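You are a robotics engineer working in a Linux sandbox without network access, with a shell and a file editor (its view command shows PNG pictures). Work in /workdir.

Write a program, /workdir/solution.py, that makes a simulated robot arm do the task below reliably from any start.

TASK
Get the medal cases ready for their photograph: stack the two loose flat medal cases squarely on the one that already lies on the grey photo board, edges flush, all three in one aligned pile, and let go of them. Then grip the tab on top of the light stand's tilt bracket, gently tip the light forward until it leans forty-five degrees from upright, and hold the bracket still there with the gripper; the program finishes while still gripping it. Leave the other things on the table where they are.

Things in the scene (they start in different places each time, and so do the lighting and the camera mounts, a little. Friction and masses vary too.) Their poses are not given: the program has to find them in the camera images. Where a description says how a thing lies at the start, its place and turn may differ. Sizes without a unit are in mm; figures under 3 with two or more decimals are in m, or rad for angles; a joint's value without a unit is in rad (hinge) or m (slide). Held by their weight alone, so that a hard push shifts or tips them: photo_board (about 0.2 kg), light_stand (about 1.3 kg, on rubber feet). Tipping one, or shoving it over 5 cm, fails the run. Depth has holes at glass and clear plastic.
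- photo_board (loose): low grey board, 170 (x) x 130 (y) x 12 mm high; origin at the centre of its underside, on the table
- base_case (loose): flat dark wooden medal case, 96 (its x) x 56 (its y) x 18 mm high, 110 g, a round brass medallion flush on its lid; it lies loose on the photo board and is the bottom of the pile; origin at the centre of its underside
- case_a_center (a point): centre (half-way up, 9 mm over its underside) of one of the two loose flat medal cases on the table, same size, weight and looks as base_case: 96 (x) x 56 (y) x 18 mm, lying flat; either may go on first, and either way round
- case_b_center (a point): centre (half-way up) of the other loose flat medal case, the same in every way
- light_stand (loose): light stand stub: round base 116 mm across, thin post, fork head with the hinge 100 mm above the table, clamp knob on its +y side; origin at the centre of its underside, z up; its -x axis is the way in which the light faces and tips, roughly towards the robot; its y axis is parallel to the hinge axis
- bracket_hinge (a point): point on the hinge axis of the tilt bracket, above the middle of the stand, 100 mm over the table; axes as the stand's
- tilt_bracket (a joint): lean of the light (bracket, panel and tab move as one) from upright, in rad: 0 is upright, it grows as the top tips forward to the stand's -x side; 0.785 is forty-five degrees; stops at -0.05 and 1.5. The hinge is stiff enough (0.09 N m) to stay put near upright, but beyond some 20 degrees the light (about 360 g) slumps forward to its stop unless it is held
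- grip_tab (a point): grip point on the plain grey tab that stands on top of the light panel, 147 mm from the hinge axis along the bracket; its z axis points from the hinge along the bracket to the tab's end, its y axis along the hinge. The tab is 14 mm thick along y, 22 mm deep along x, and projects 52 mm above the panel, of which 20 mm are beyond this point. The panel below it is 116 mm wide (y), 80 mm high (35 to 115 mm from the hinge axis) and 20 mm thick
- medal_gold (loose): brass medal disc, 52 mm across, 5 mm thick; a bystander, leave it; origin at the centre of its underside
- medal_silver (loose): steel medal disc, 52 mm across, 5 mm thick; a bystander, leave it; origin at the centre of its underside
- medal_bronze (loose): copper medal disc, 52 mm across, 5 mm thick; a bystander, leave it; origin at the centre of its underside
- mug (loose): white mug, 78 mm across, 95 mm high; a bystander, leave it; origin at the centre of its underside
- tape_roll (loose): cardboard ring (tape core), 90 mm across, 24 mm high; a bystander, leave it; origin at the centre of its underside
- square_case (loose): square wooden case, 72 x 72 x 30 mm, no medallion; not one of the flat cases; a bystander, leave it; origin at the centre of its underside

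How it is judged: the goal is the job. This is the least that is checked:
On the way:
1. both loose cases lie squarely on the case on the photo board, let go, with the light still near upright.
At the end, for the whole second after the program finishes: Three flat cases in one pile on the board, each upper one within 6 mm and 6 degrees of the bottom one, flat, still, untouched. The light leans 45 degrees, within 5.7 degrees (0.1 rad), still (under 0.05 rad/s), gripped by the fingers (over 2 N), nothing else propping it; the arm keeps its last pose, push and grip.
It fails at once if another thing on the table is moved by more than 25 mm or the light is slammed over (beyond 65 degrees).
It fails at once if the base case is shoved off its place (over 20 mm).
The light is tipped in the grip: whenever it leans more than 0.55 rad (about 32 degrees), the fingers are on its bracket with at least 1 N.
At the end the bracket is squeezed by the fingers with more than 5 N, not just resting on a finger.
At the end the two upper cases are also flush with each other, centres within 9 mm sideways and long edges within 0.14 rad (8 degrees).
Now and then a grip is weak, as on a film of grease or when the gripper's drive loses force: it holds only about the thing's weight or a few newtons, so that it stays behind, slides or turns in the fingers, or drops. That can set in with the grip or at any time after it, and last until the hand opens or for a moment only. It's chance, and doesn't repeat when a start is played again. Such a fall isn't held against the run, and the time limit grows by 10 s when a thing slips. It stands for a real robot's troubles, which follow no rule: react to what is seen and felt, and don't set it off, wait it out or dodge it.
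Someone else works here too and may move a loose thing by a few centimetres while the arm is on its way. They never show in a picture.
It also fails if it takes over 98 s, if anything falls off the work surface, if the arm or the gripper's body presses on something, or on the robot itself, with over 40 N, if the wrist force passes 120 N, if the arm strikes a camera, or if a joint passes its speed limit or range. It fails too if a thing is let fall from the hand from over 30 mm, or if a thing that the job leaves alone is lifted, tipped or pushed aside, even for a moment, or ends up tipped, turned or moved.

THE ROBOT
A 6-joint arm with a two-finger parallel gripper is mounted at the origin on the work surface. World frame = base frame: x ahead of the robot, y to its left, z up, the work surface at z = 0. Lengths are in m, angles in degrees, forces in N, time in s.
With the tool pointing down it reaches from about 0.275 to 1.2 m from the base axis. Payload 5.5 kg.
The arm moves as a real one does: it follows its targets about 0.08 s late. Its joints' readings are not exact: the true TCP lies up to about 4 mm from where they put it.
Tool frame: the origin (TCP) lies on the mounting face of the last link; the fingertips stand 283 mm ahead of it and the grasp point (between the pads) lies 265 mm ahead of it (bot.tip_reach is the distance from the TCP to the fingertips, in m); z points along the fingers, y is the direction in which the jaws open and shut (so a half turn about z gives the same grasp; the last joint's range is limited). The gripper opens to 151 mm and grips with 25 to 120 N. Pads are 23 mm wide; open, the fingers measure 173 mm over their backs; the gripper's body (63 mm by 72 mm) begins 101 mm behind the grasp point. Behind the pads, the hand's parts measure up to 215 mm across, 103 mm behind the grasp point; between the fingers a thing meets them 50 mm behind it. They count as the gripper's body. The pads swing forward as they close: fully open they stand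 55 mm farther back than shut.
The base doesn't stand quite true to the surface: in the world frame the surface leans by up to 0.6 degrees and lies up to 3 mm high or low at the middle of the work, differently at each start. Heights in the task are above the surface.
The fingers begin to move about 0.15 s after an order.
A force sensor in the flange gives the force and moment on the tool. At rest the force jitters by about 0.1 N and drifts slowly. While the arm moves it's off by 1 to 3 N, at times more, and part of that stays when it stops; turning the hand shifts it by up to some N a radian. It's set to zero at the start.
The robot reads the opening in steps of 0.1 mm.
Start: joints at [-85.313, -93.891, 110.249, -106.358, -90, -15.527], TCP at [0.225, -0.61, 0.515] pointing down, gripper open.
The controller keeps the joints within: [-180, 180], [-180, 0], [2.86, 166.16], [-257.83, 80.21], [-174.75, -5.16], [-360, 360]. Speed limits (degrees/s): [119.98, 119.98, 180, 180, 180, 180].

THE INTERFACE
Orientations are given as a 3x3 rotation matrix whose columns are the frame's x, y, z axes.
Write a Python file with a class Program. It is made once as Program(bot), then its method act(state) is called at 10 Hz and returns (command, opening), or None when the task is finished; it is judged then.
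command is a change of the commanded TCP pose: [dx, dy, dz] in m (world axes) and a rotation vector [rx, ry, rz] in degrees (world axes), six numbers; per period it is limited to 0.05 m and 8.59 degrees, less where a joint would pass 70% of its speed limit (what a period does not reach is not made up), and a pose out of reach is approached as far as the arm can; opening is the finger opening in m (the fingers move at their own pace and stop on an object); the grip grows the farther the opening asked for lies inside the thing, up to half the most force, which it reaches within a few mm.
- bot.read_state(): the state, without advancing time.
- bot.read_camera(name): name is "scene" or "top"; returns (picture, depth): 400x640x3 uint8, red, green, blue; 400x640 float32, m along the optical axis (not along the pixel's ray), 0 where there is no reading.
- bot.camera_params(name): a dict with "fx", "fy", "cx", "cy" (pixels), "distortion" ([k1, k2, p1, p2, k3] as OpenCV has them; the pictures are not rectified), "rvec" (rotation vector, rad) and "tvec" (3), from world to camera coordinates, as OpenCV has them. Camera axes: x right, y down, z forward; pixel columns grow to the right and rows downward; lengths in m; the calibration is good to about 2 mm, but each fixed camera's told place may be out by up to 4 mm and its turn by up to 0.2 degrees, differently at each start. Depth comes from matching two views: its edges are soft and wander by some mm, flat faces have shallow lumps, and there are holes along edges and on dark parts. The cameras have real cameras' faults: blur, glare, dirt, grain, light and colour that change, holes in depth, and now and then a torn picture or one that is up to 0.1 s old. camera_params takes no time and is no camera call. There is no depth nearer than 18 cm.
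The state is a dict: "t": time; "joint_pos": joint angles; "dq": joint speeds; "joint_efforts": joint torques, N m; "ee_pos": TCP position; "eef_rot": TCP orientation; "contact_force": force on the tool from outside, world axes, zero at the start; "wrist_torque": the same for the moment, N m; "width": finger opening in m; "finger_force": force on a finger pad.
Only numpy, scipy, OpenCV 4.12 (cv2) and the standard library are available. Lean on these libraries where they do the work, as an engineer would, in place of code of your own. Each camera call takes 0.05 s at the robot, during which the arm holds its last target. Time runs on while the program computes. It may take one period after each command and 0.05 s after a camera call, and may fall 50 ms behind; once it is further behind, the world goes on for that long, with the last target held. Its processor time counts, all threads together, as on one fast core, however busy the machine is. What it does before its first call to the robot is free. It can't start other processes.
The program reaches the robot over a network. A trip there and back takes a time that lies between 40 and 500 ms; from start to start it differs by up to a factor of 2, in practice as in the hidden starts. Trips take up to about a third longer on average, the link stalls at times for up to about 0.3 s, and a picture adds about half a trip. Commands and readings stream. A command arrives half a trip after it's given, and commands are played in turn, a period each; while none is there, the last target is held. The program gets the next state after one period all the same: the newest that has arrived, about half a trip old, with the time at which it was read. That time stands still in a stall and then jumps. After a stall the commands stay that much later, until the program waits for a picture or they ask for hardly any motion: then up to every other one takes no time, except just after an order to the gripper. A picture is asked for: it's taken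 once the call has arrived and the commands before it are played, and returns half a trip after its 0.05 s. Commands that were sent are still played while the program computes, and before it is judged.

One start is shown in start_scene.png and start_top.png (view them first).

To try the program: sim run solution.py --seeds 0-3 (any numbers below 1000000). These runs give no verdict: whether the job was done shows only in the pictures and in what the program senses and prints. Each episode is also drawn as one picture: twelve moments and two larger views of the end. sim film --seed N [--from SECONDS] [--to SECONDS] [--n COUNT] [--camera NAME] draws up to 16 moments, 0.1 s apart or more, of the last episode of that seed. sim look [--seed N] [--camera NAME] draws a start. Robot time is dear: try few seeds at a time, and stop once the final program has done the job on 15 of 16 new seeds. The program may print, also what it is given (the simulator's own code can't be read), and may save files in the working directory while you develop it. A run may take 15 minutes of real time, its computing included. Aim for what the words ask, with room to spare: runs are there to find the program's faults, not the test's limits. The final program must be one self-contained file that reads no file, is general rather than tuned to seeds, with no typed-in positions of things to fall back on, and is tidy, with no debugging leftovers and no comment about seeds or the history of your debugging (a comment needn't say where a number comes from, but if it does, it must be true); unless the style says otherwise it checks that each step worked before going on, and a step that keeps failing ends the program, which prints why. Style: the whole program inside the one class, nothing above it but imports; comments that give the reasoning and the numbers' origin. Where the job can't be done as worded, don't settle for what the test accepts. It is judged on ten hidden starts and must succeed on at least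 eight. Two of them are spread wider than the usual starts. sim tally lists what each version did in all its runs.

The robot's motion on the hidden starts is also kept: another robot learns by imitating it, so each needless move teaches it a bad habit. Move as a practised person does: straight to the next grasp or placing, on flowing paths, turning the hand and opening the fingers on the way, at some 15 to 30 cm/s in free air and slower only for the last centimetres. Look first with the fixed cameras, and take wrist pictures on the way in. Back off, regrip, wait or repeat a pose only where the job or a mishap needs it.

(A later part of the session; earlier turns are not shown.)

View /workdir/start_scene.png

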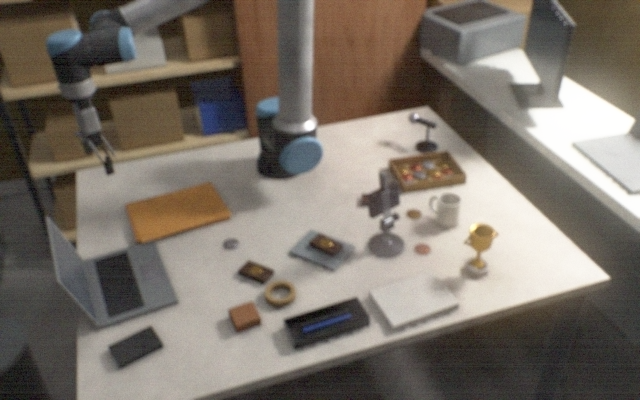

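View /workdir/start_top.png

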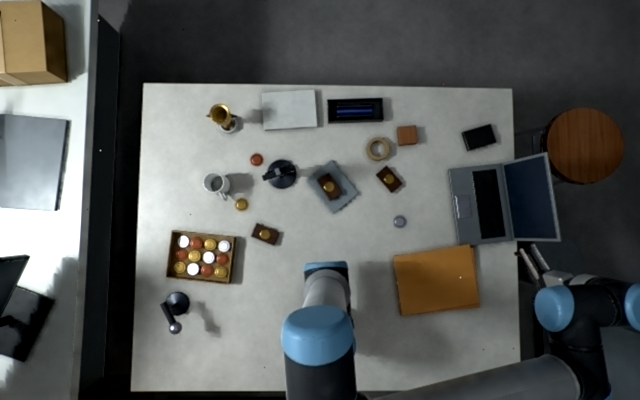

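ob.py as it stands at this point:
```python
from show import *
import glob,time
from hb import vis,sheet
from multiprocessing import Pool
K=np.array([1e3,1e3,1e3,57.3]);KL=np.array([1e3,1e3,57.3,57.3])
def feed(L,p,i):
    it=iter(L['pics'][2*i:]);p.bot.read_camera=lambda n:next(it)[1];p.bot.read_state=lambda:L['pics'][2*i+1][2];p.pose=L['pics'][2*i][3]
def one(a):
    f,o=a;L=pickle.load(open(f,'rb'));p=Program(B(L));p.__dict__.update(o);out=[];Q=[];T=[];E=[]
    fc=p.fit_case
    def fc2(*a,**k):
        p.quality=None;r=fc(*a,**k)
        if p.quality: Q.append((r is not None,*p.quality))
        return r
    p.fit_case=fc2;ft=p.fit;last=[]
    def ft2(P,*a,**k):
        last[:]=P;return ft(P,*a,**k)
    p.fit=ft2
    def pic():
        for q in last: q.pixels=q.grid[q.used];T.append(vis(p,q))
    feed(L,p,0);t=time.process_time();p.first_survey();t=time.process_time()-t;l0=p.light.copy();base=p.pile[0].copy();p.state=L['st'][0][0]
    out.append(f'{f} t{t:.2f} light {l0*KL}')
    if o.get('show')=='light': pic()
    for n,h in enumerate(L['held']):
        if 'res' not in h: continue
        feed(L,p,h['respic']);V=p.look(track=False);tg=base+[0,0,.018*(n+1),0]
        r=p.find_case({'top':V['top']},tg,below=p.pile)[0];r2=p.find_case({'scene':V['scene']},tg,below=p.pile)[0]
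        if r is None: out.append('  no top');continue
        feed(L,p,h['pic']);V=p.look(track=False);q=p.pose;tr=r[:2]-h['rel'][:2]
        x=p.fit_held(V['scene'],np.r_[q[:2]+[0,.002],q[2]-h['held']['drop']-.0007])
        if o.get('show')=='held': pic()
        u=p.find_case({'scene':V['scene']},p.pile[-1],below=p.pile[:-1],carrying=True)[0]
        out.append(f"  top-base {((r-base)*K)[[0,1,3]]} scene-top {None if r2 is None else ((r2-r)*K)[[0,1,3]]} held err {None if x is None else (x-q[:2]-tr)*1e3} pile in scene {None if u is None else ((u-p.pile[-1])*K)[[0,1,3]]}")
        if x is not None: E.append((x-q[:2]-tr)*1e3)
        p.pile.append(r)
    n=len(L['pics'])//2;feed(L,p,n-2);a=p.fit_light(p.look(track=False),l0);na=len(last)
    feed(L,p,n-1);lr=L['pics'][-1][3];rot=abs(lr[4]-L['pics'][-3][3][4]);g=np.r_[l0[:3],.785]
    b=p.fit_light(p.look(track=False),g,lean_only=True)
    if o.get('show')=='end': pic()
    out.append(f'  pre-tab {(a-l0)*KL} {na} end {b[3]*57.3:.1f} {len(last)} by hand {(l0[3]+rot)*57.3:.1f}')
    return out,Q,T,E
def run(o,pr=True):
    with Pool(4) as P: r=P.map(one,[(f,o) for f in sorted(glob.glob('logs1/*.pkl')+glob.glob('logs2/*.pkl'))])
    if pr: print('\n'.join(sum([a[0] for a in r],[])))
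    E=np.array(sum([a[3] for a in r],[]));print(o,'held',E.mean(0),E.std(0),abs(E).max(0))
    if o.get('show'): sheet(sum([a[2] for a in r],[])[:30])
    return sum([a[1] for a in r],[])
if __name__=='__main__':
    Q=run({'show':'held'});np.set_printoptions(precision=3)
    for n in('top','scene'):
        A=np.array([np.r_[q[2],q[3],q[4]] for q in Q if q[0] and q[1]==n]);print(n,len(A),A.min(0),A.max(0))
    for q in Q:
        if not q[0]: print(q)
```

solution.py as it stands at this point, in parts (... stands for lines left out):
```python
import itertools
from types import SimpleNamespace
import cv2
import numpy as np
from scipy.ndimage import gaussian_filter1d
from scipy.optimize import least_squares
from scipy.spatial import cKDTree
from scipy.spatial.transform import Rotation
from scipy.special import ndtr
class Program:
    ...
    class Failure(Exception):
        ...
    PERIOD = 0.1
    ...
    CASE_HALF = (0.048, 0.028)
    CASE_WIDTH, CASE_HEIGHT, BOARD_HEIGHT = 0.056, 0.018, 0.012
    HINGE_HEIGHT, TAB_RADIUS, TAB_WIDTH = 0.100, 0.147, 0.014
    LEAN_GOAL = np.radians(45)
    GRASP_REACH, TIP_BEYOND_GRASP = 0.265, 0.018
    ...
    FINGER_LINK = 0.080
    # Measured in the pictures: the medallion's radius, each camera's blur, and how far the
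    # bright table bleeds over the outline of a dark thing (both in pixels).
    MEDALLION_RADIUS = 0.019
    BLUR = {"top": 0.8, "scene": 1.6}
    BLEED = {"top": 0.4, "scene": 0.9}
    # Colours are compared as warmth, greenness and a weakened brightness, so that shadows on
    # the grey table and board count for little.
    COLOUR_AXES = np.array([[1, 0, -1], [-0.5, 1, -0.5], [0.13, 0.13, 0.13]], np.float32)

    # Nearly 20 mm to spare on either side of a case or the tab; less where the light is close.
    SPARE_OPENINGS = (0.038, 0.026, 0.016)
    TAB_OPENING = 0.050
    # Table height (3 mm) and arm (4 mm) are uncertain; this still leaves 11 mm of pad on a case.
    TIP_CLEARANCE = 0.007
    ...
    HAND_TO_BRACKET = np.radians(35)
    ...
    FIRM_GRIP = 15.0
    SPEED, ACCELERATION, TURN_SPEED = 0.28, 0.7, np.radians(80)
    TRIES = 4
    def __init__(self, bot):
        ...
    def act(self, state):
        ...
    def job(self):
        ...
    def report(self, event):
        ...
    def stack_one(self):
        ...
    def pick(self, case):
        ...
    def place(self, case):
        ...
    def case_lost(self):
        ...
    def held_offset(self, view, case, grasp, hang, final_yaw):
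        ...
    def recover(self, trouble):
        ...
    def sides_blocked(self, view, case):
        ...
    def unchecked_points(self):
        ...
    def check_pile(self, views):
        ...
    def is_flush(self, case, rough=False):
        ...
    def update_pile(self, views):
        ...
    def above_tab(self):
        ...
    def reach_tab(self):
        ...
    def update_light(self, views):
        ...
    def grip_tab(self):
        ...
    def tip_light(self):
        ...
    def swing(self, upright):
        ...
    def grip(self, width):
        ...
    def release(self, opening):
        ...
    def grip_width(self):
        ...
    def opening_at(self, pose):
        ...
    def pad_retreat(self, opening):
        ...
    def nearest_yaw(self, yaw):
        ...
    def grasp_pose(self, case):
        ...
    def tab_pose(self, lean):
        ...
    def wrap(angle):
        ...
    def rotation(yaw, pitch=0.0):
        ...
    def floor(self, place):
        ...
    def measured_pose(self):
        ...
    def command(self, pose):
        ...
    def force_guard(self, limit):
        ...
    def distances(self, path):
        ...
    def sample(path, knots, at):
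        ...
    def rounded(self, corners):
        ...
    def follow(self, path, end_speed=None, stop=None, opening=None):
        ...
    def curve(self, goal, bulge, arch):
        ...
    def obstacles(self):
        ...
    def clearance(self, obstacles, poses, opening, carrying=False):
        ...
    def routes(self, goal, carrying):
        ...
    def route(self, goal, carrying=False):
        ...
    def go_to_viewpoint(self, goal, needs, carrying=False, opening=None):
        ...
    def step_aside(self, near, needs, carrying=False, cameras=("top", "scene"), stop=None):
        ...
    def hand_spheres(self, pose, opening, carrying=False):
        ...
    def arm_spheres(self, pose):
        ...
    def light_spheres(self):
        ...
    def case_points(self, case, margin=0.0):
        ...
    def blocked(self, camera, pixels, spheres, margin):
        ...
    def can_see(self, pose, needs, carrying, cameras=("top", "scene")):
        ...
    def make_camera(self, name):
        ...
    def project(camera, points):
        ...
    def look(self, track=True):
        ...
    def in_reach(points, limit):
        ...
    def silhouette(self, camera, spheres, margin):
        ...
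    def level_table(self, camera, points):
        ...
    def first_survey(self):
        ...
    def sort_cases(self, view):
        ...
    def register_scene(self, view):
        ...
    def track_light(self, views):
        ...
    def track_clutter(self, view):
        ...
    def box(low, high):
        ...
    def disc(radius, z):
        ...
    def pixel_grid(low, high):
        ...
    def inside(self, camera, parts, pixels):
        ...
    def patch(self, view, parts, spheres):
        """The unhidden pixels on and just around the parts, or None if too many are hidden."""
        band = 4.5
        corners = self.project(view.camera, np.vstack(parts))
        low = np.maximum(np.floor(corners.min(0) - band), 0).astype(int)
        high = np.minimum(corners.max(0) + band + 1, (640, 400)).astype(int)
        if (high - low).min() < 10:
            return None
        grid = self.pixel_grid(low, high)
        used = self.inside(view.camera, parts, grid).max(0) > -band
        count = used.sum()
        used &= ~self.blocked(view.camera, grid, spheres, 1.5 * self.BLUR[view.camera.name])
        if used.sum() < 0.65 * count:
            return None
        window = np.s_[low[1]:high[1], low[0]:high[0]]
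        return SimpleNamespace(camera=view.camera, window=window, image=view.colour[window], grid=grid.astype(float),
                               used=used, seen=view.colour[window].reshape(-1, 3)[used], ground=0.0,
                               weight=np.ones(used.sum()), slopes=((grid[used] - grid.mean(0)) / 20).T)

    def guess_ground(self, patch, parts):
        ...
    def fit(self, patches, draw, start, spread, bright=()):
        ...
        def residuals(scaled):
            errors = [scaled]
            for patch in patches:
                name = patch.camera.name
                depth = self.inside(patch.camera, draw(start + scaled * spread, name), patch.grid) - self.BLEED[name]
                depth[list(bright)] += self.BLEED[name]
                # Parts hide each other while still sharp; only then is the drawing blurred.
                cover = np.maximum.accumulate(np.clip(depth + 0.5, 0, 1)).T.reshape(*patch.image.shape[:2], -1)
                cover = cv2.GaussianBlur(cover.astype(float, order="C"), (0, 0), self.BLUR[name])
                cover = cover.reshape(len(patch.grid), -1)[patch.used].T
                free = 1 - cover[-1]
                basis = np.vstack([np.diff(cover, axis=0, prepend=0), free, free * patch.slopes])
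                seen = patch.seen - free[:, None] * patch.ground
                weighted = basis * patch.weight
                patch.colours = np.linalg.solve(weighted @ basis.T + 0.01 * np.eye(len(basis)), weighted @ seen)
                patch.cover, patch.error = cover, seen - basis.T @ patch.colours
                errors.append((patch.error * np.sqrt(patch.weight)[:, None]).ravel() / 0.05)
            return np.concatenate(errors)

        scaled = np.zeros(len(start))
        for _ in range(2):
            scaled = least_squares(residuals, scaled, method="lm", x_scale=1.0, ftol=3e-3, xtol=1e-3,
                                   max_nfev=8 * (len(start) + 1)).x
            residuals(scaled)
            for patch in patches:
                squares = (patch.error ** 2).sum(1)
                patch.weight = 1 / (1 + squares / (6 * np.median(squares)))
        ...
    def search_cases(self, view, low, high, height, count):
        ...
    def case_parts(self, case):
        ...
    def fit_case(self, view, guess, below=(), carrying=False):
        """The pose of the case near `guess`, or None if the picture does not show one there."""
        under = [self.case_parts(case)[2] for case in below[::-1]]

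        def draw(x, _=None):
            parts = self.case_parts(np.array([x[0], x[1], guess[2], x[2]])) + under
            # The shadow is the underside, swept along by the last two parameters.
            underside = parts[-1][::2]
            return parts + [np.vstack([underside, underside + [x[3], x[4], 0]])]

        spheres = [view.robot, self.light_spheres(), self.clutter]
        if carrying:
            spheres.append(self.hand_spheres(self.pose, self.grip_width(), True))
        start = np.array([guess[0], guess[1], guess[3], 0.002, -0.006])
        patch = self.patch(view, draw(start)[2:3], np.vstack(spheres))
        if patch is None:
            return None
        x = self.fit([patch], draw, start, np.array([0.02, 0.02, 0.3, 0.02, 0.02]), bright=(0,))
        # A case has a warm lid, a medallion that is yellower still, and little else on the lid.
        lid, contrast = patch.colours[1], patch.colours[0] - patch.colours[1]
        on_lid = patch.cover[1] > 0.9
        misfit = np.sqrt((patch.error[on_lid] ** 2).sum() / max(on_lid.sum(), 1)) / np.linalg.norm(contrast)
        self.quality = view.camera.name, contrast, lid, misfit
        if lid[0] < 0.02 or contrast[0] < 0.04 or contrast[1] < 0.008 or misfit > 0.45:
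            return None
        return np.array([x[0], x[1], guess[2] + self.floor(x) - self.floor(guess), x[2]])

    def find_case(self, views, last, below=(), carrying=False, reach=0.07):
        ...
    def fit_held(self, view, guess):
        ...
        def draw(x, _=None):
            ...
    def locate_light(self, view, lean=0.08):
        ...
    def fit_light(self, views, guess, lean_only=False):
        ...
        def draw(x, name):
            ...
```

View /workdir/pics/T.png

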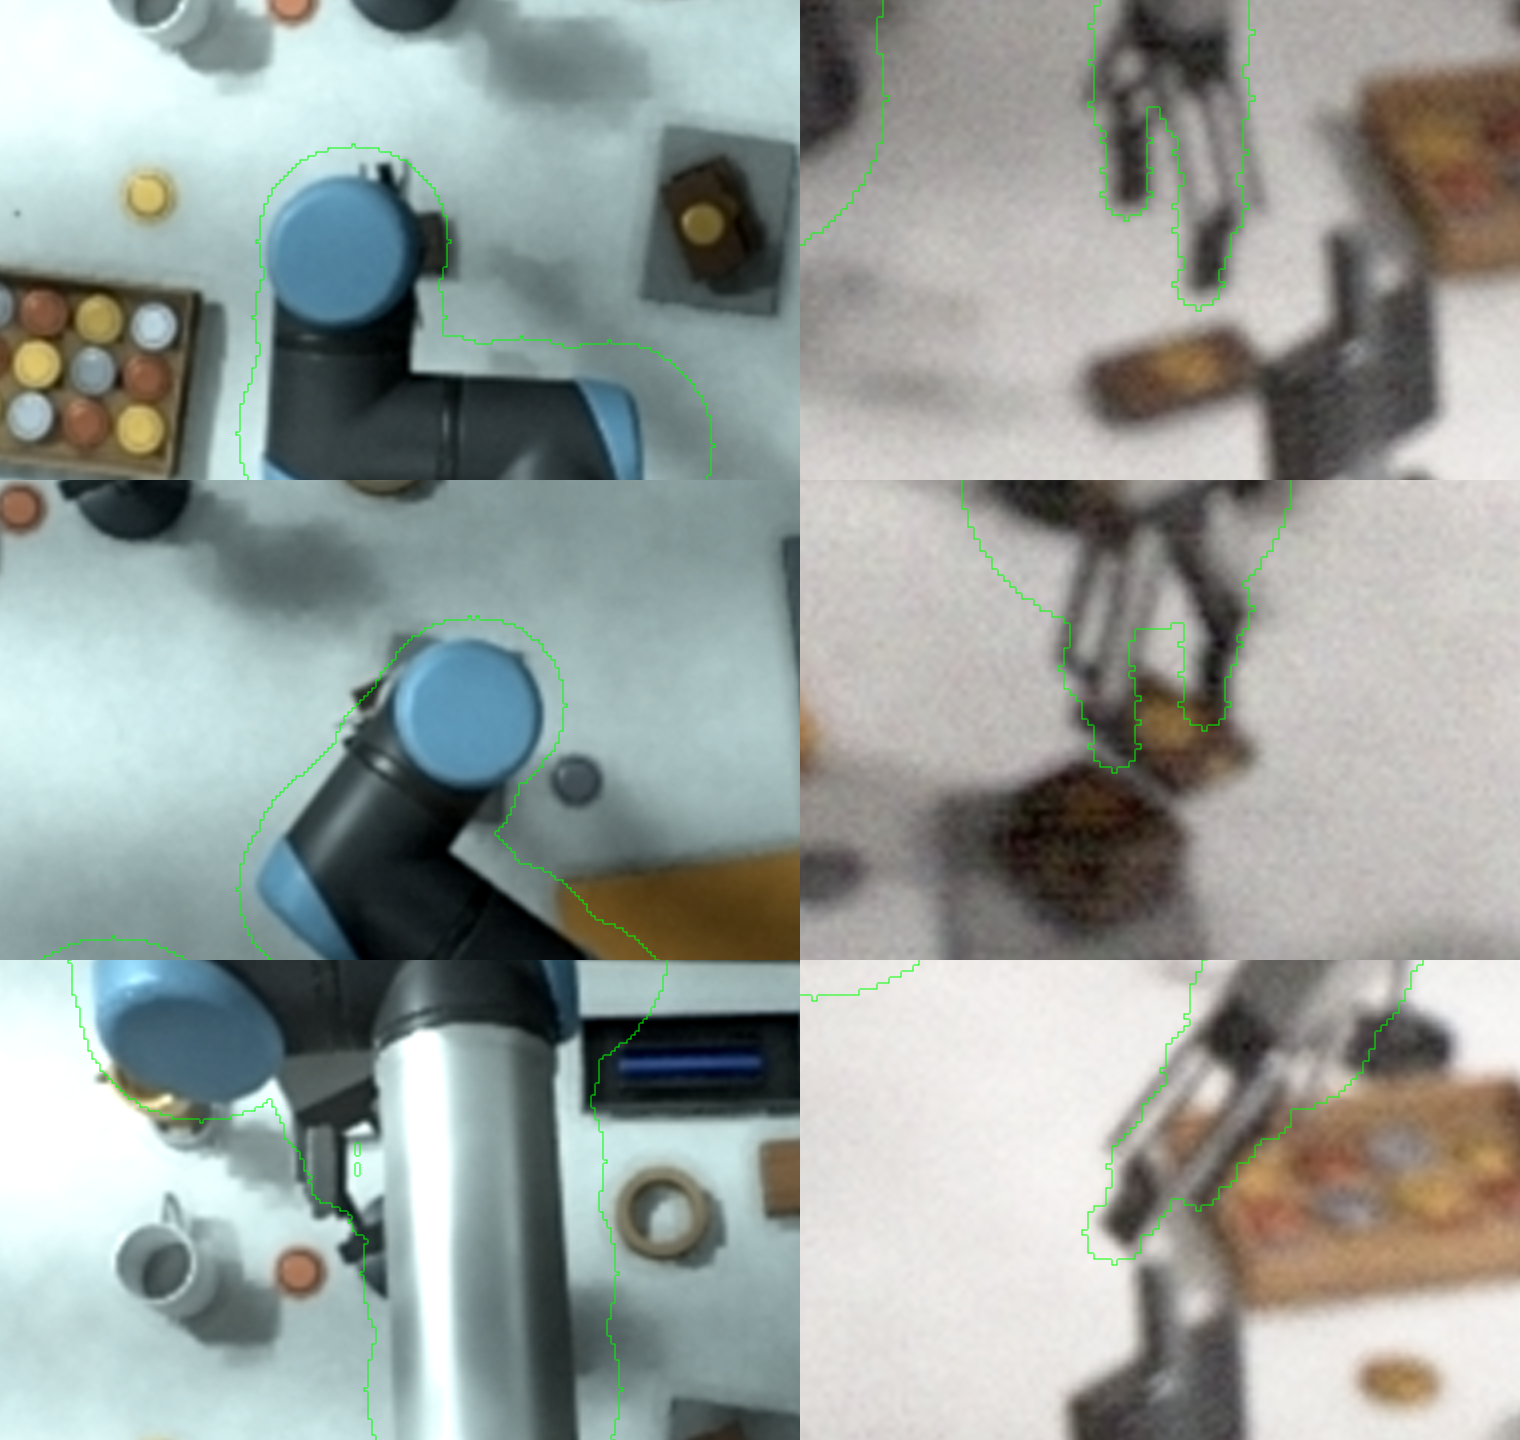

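```bash
cd /workdir; mv logs2/71679.pkl data/s11.pkl; OMP_NUM_THREADS=1 python3 ob.py
```

View /workdir/pics/T.png

```text
logs1/11211.pkl t1.27 light [553.6  10.7  11.    7.3]
  top-base [-0.4 -7.  -0.6] scene-top [1.  2.5 1.2] held err [-0.6  1.2] pile in scene [0.3 0.4 1. ]
  top-base [-0.5  0.2 -0.5] scene-top [2.4 1.3 5.1] held err [-0.3 -0.9] pile in scene [0.9 2.  1.2]
  pre-tab [ 0.2  0.1 -0.   0. ] 2 end 45.6 2 by hand 31.1
logs1/24264.pkl t1.13 light [595.4  55.5 -30.4   2.7]
  top-base [-1.2 -2.2 -0. ] scene-top [2.4 2.4 0.7] held err [1.4 0.7] pile in scene [0.4 2.3 1. ]
  top-base [ 0.3 -3.2 -1. ] scene-top [2.2 3.  2.3] held err [0.6 3.2] pile in scene [3.4 2.2 0.2]
  pre-tab [ 0.   0.4  0.4 -0.1] 2 end 45.5 2 by hand 37.9
logs1/25064.pkl t1.08 light [610.4 109.   -8.8   1. ]
  top-base [-1.7 -0.   0.2] scene-top [ 0.2  0.1 -3.3] held err [ 3.3 -0.1] pile in scene [ 0.2  0.  -0.7]
  top-base [1.6 1.6 0.4] scene-top [-0.2  0.4 -1. ] held err [-2.5 -1.5] pile in scene [-1.5 -0.3 -0.7]
  pre-tab [-1.  -0.4  0.7 -0.6] 1 end 45.9 2 by hand 11.0
logs1/34166.pkl t1.06 light [536.4 125.1   1.7   2.2]
  top-base [-2.9  0.9  0.5] scene-top [-0.8 -0.7  2.9] held err [ 1.  -0.8] pile in scene [-0.2  0.1 -0.4]
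  top-base [-0.8  1.7 -0.1] scene-top [ 0.2 -0.4  0.6] held err [ 1.7 -1.7] pile in scene [-1.3 -1.1 -0.6]
  pre-tab [-0.5 -0.  -0.2 -0.5] 2 end 44.2 2 by hand 12.2
logs1/34385.pkl t1.08 light [586.  155.8 -12.3   3.4]
  top-base [-0.5 -2.   1.2] scene-top [-0.2 -0.2 -0.4] held err [-0.3 -0.1] pile in scene [1.5 0.3 1.7]
  top-base [1.7 0.1 3.1] scene-top [-1.1  0.  -2.2] held err [-2.6 -0.4] pile in scene [-0.6 -0.1  0. ]
  pre-tab [-1.2  0.3  0.   0.6] 1 end 41.8 2 by hand 13.4
logs1/48913.pkl t1.03 light [670.2 -34.1  22.9  10.4]
  top-base [-1.4 -1.4  0.1] scene-top None held err [-0.3 -0.2] pile in scene None
  top-base [-2.4 -0.4 -1.1] scene-top None held err [ 0.9 -0. ] pile in scene None
  pre-tab [-1.4 -0.3  1.4 -0.3] 1 end 48.7 2 by hand 40.8
logs1/79897.pkl t1.48 light [653.6 170.3  12.4  12.1]
  top-base [-4.8 -1.  -2.1] scene-top [1.5 0.1 2.8] held err [3.1 0.4] pile in scene [0.6 0.  0.5]
  top-base [-1.8 -0.4 -0. ] scene-top [1.3 0.1 1.7] held err [-0.2  0.6] pile in scene [ 2.  -1.1  0. ]
  pre-tab [-2.6  2.2 -0.4  0.4] 1 end 47.2 1 by hand 45.8
logs1/93325.pkl t1.27 light [633.2 -17.4 -12.7   2.6]
  top-base [-4.4 -1.7 -1.5] scene-top None held err [ 2.6 -1.6] pile in scene None
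  top-base [ 1.3 -0.5  1. ] scene-top None held err [-0.8 -2.4] pile in scene None
  pre-tab [-0.5  0.1 -0.2  0.1] 2 end 41.4 1 by hand 44.6
logs2/18698.pkl t0.96 light [649.3 176.2  25.   10.9]
  top-base [-13.5  15.8  -0.7] scene-top [  2.3  -1.9 -38. ] held err [ 1.4 -2.5] pile in scene [0.2 0.8 1. ]
  top-base [ 2.2  3.2 -5.1] scene-top [ 2.1 -1.   5.4] held err [ 0.5 -1.5] pile in scene None
  pre-tab [-2.6 -1.7  0.2  0.4] 1 end 49.2 1 by hand 45.6
logs2/43690.pkl t0.97 light [664.9  44.8 -22.4   9. ]
  top-base [ 0.  -0.4 -2.1] scene-top [0.3 0.1 4. ] held err [-0.3 -0.8] pile in scene [ 0.2 -0.1  1.1]
  top-base [ 1.2  1.8 -2.8] scene-top [-0.2 -0.1 -1.4] held err [-1.2 -1.7] pile in scene [ 0.1 -0.3  4.9]
  pre-tab [-0.6  0.2 -0.2 -0.1] 2 end 29.3 1 by hand 44.7
logs2/74167.pkl t1.06 light [612.6 218.7  16.1   8.4]
  top-base [-1.2 -2.  -0.9] scene-top [-0.5 -0.7  1.1] held err [-1.6 -1.2] pile in scene [-1.  -0.   1.4]
  top-base [-0.1 -1.6 -2.7] scene-top [-0.9  0.2  4.9] held err [-0.8  0.3] pile in scene [-0.1 -2.9 -1.5]
  pre-tab [-0.6  1.7 -0.1  1.4] 1 end 49.7 1 by hand 45.0
logs2/88128.pkl t1.70 light [641.5 109.   28.8   9.9]
  top-base [-0.9 -1.7  0.1] scene-top [-0.9  0.5  1.1] held err [ 0.2 -0.1] pile in scene [-1.   0.6 -2.3]
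  top-base [-2.7  0.9  0. ] scene-top [-0.3 -0.2 -2.4] held err [ 0.5 -0.9] pile in scene [-0.9 -0.1  1.5]
  pre-tab [0.5 0.4 0.4 0.3] 2 end 46.3 1 by hand 32.6
logs2/89066.pkl t1.22 light [557.9 181.6   3.4  10.2]
  top-base [-5.7  1.8  3.1] scene-top [ 2.1 -0.2 -5.8] held err [ 2.6 -0.6] pile in scene [-0.9  0.8  0.4]
  top-base [-6.1  1.2  0.5] scene-top [ 2.5  0.4 -1.2] held err [1.4 0.1] pile in scene [ 1.9 -0.5 -7.3]
  pre-tab [ 2.1  0.6 -0.4  2.5] 1 end 47.1 2 by hand 32.2
logs2/902.pkl t1.07 light [676.6 115.6  19.    0.5]
  top-base [-2.5 -0.7 -0.3] scene-top [0.4 1.2 0.2] held err [3.3 0.8] pile in scene [ 0.5  0.1 -0.3]
  top-base [ 1.2 -0.9  0.4] scene-top [0.6 1.3 0.6] held err [-0.5  1.2] pile in scene [0.1 0.9 0.6]
  pre-tab [-0.   0.1  0.2  0. ] 2 end 45.3 1 by hand 25.0
logs2/99615.pkl t0.83 light [668.4  12.8 -16.7   8.8]
  top-base [-3.1  3.7  0.7] scene-top [ 2.6  2.3 -3.3] held err [ 3.  -3.1] pile in scene [ 0.7  0.2 -0.8]
  top-base [-0.6  5.3  0.7] scene-top [ 0.7 -0.5  0.4] held err [ 0.4 -0.5] pile in scene [ 3.7  2.6 -3. ]
  pre-tab [-0.9 -0.4  0.8 -0.2] 2 end 33.5 1 by hand 44.9
{'show': 'held'} held [ 0.5 -0.5] [1.6 1.3] [3.3 3.2]
top 88 [ 0.189  0.023  0.106  0.057 -0.045  0.01   0.096] [0.512 0.169 0.31  0.225 0.038 0.23  0.199]
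scene 177 [ 0.062  0.009  0.015  0.048 -0.05   0.068  0.047] [ 0.369  0.09   0.183  0.265 -0.011  0.242  0.418]
(False, 'scene', array([0.037, 0.063, 0.007]), array([ 0.181, -0.034,  0.151]), np.float64(0.3213112098096351))
(False, 'scene', array([0.141, 0.008, 0.026]), array([ 0.049, -0.015,  0.239]), np.float64(0.12559649635493375))
```

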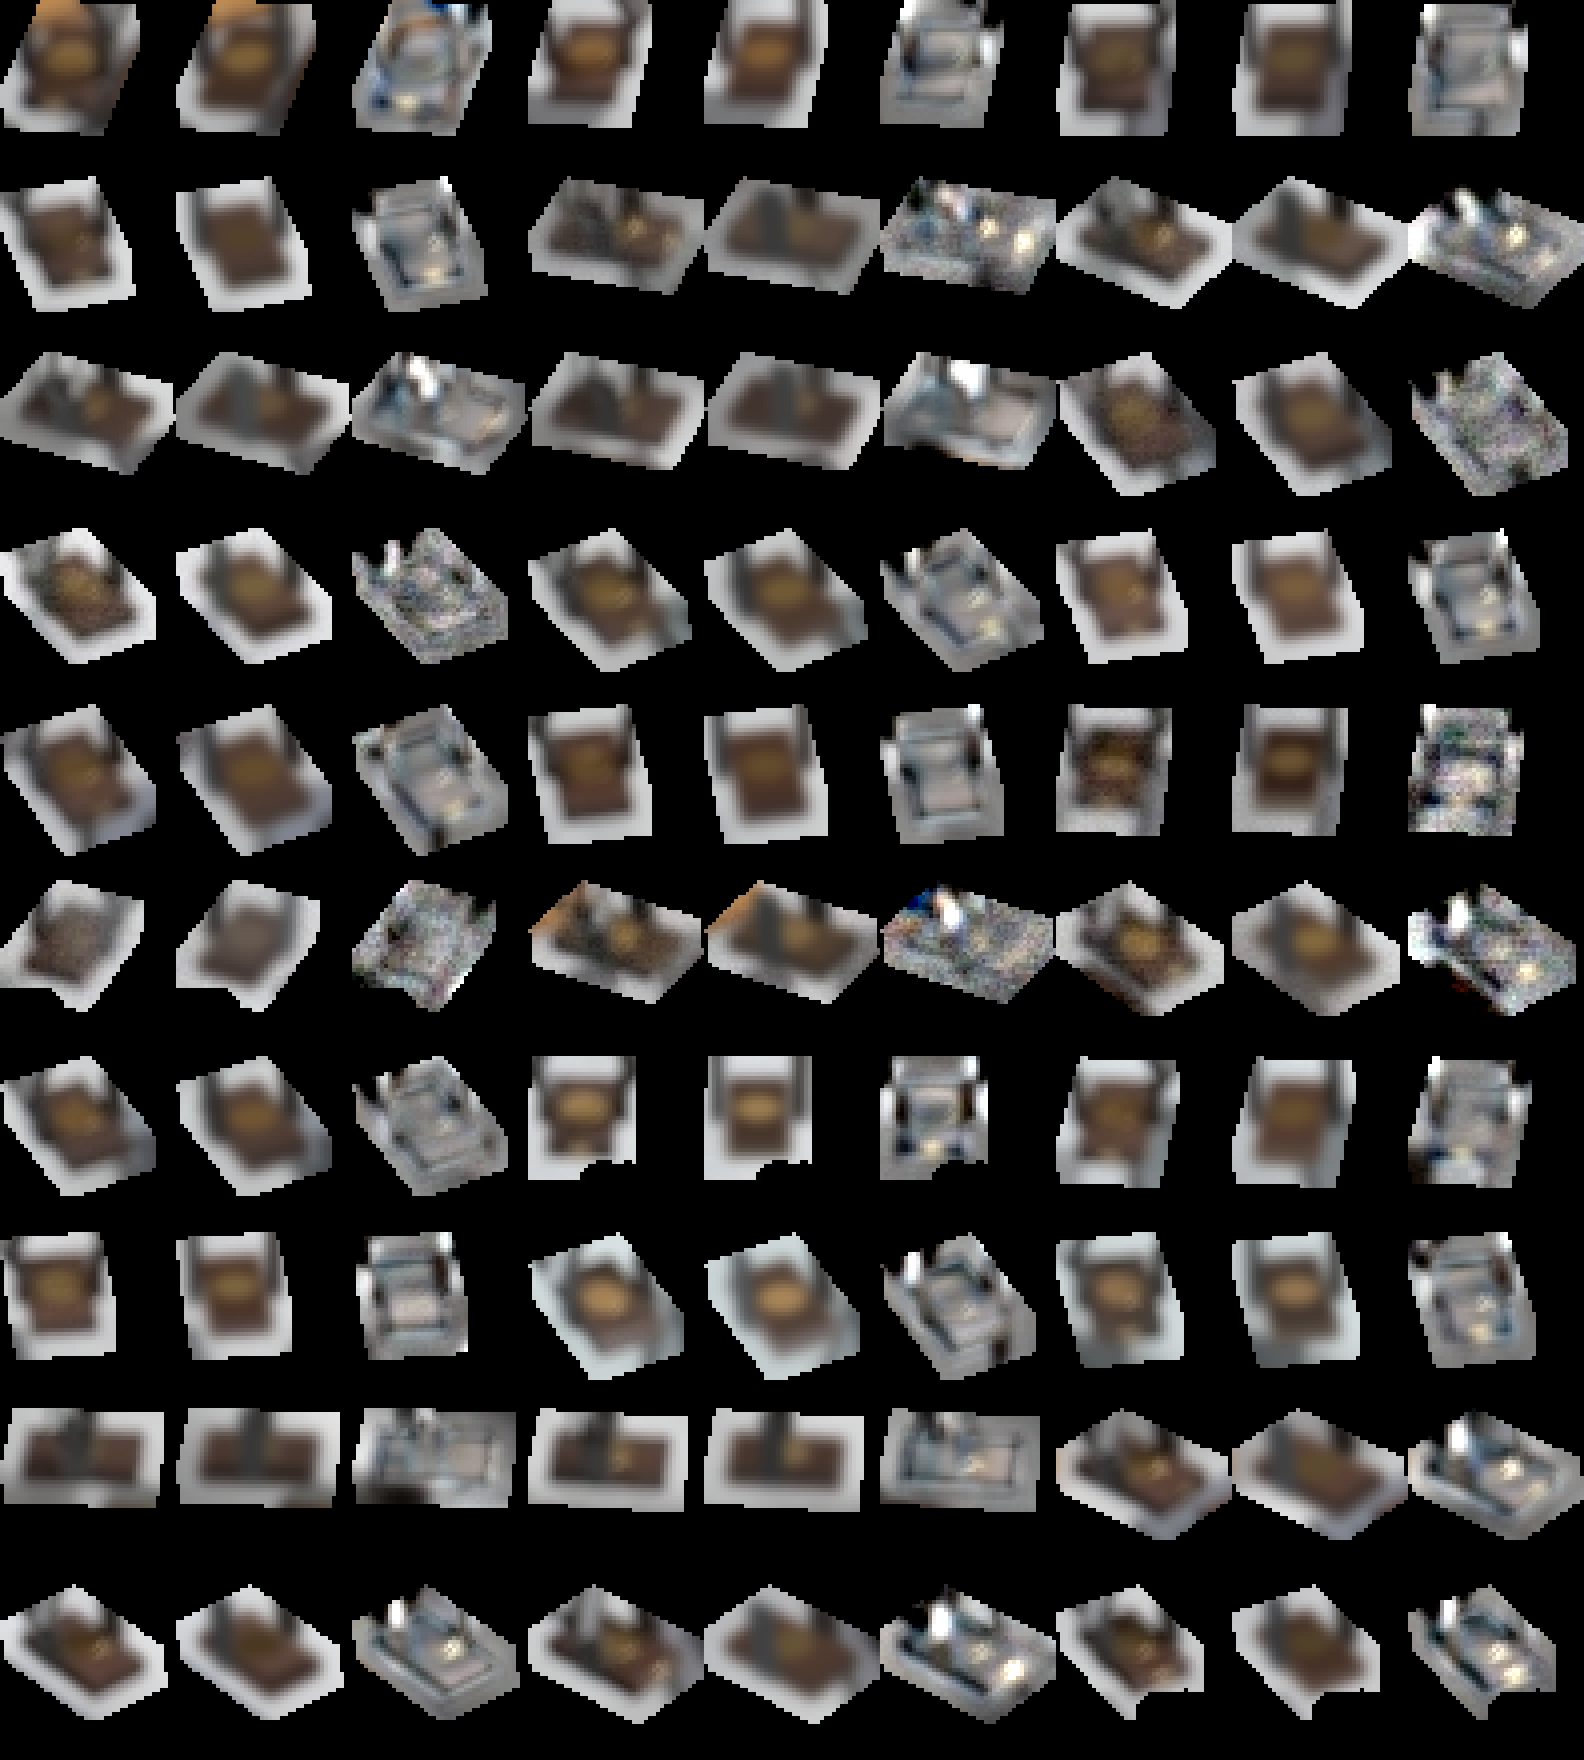

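```bash
cd /workdir; cat > ob2.py <<'E'
from ob import *
import solution,re
src=open('solution.py').read()
def one(a):
    f,(o,subs)=a;L=pickle.load(open(f,'rb'));s=src
    for x,y in subs: assert x in s,x;s=s.replace(x,y)
    g={};exec(s,g);p=g['Program'](B(L));p.__dict__.update(o);T=[];ft=p.fit;last=[]
    def ft2(P,*a,**k):
        last[:]=P;return ft(P,*a,**k)
    p.fit=ft2
    feed(L,p,0);V=p.look(track=False);p.light=L['held'][0]['light'];t=time.process_time();p.sort_cases(V['top']);t=time.process_time()-t;base=p.pile[0];E=[]
    b2=p.find_case({'top':V['top']},base)[0];last[0].pixels=last[0].grid[last[0].used];T.append(vis(p,last[0]))
    for n,h in enumerate(L['held']):
        feed(L,p,h['respic']);V=p.look(track=False);r=p.find_case({'top':V['top']},base+[0,0,.018*(n+1),0],below=p.pile)[0]
        last[0].pixels=last[0].grid[last[0].used];T.append(vis(p,last[0]))
        E.append(p.wrap(r[3]-h['rel'][3])*57.3);p.pile.append(r)
    return E+[p.wrap(base[3]-L['held'][0]['pile'][0][3])*57.3,(b2[3]-base[3])*57.3,t*10],T
def run(o,subs=(),show=False):
    r=P.map(one,[(f,(o,subs)) for f in sorted(glob.glob('logs1/*.pkl')+glob.glob('logs2/*.pkl'))]);E=np.array([a[0] for a in r])
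    print(o,subs,'rms',np.sqrt((E**2).mean(0)).round(2),'max',abs(E).max(0))
    if show: print(E.T);sheet(sum([a[1] for a in r],[])[12:42])
if __name__=='__main__':
    P=Pool(4);np.set_printoptions(precision=2)
    run({},show=True)
    for b in(0,.2,.7): run({'BLEED':{'top':b,'scene':.9}})
    for b in(.6,1.1): run({'BLUR':{'top':b,'scene':1.6}})
    run({},[('ftol=3e-3','ftol=1e-4')]);run({},[('[0.13, 0.13, 0.13]]','[0.07, 0.07, 0.07]]')]);run({},[('band = 4.5','band = 3')]);run({},[('6 * np.median','2 * np.median')])
    run({},[('0.002, -0.006]','0.0, 0.0]')])
E
OMP_NUM_THREADS=1 python3 ob2.py
```

View /workdir/pics/T.png

```text
{} () rms [1.39 2.09 0.42 0.32 3.26] max [3.05 5.62 0.96 0.87 4.72]
[[-0.95 -0.15 -0.12 -0.24  0.78 -0.33 -2.67 -1.39 -0.8  -2.42 -0.93  1.08  3.05 -0.02  0.62]
 [-1.38 -1.23 -0.32 -0.64  2.17 -1.22 -0.34  1.01 -5.62 -3.17 -3.29  1.11  0.39 -0.68  0.34]
 [-0.3  -0.12 -0.37 -0.74 -0.41 -0.41 -0.61  0.08 -0.07 -0.36  0.02  0.96 -0.07  0.25 -0.11]
 [ 0.5   0.23  0.01 -0.04  0.23  0.45 -0.02 -0.87  0.39 -0.17  0.09 -0.    0.13 -0.04 -0.06]
 [ 3.8   2.48  3.    2.3   2.36  2.78  3.25  4.13  2.67  3.09  2.57  2.63  3.62  4.72  4.19]]
{'BLEED': {'top': 0, 'scene': 0.9}} () rms [1.77 2.81 0.83 0.25 2.64] max [3.89 7.19 2.88 0.6  3.5 ]
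{'BLEED': {'top': 0.2, 'scene': 0.9}} () rms [1.29 3.06 0.41 0.28 3.12] max [2.87 6.89 0.79 0.78 3.98]
{'BLEED': {'top': 0.7, 'scene': 0.9}} () rms [1.52 2.21 0.9  0.37 2.9 ] max [2.84 5.64 2.17 1.05 4.2 ]
{'BLUR': {'top': 0.6, 'scene': 1.6}} () rms [1.73 2.6  0.52 0.32 3.24] max [3.59 5.8  0.81 0.75 4.18]
{'BLUR': {'top': 1.1, 'scene': 1.6}} () rms [1.21 2.37 0.41 0.24 2.96] max [2.37 6.16 1.07 0.53 4.22]
{} [('ftol=3e-3', 'ftol=1e-4')] rms [1.51 1.82 0.45 0.32 4.  ] max [3.1  4.97 1.05 0.76 5.56]
{} [('[0.13, 0.13, 0.13]]', '[0.07, 0.07, 0.07]]')] rms [1.53 2.51 0.58 0.24 3.05] max [3.03 6.55 1.25 0.51 4.33]
{} [('band = 4.5', 'band = 3')] rms [1.45 2.35 0.61 0.43 2.98] max [2.91 6.12 1.19 1.18 3.75]
{} [('6 * np.median', '2 * np.median')] rms [1.44 2.27 0.44 0.31 3.46] max [2.9  5.83 0.98 0.87 4.09]
{} [('0.002, -0.006]', '0.0, 0.0]')] rms [1.68 2.66 0.74 0.66 2.66] max [3.22 4.84 1.4  2.2  3.34]
```

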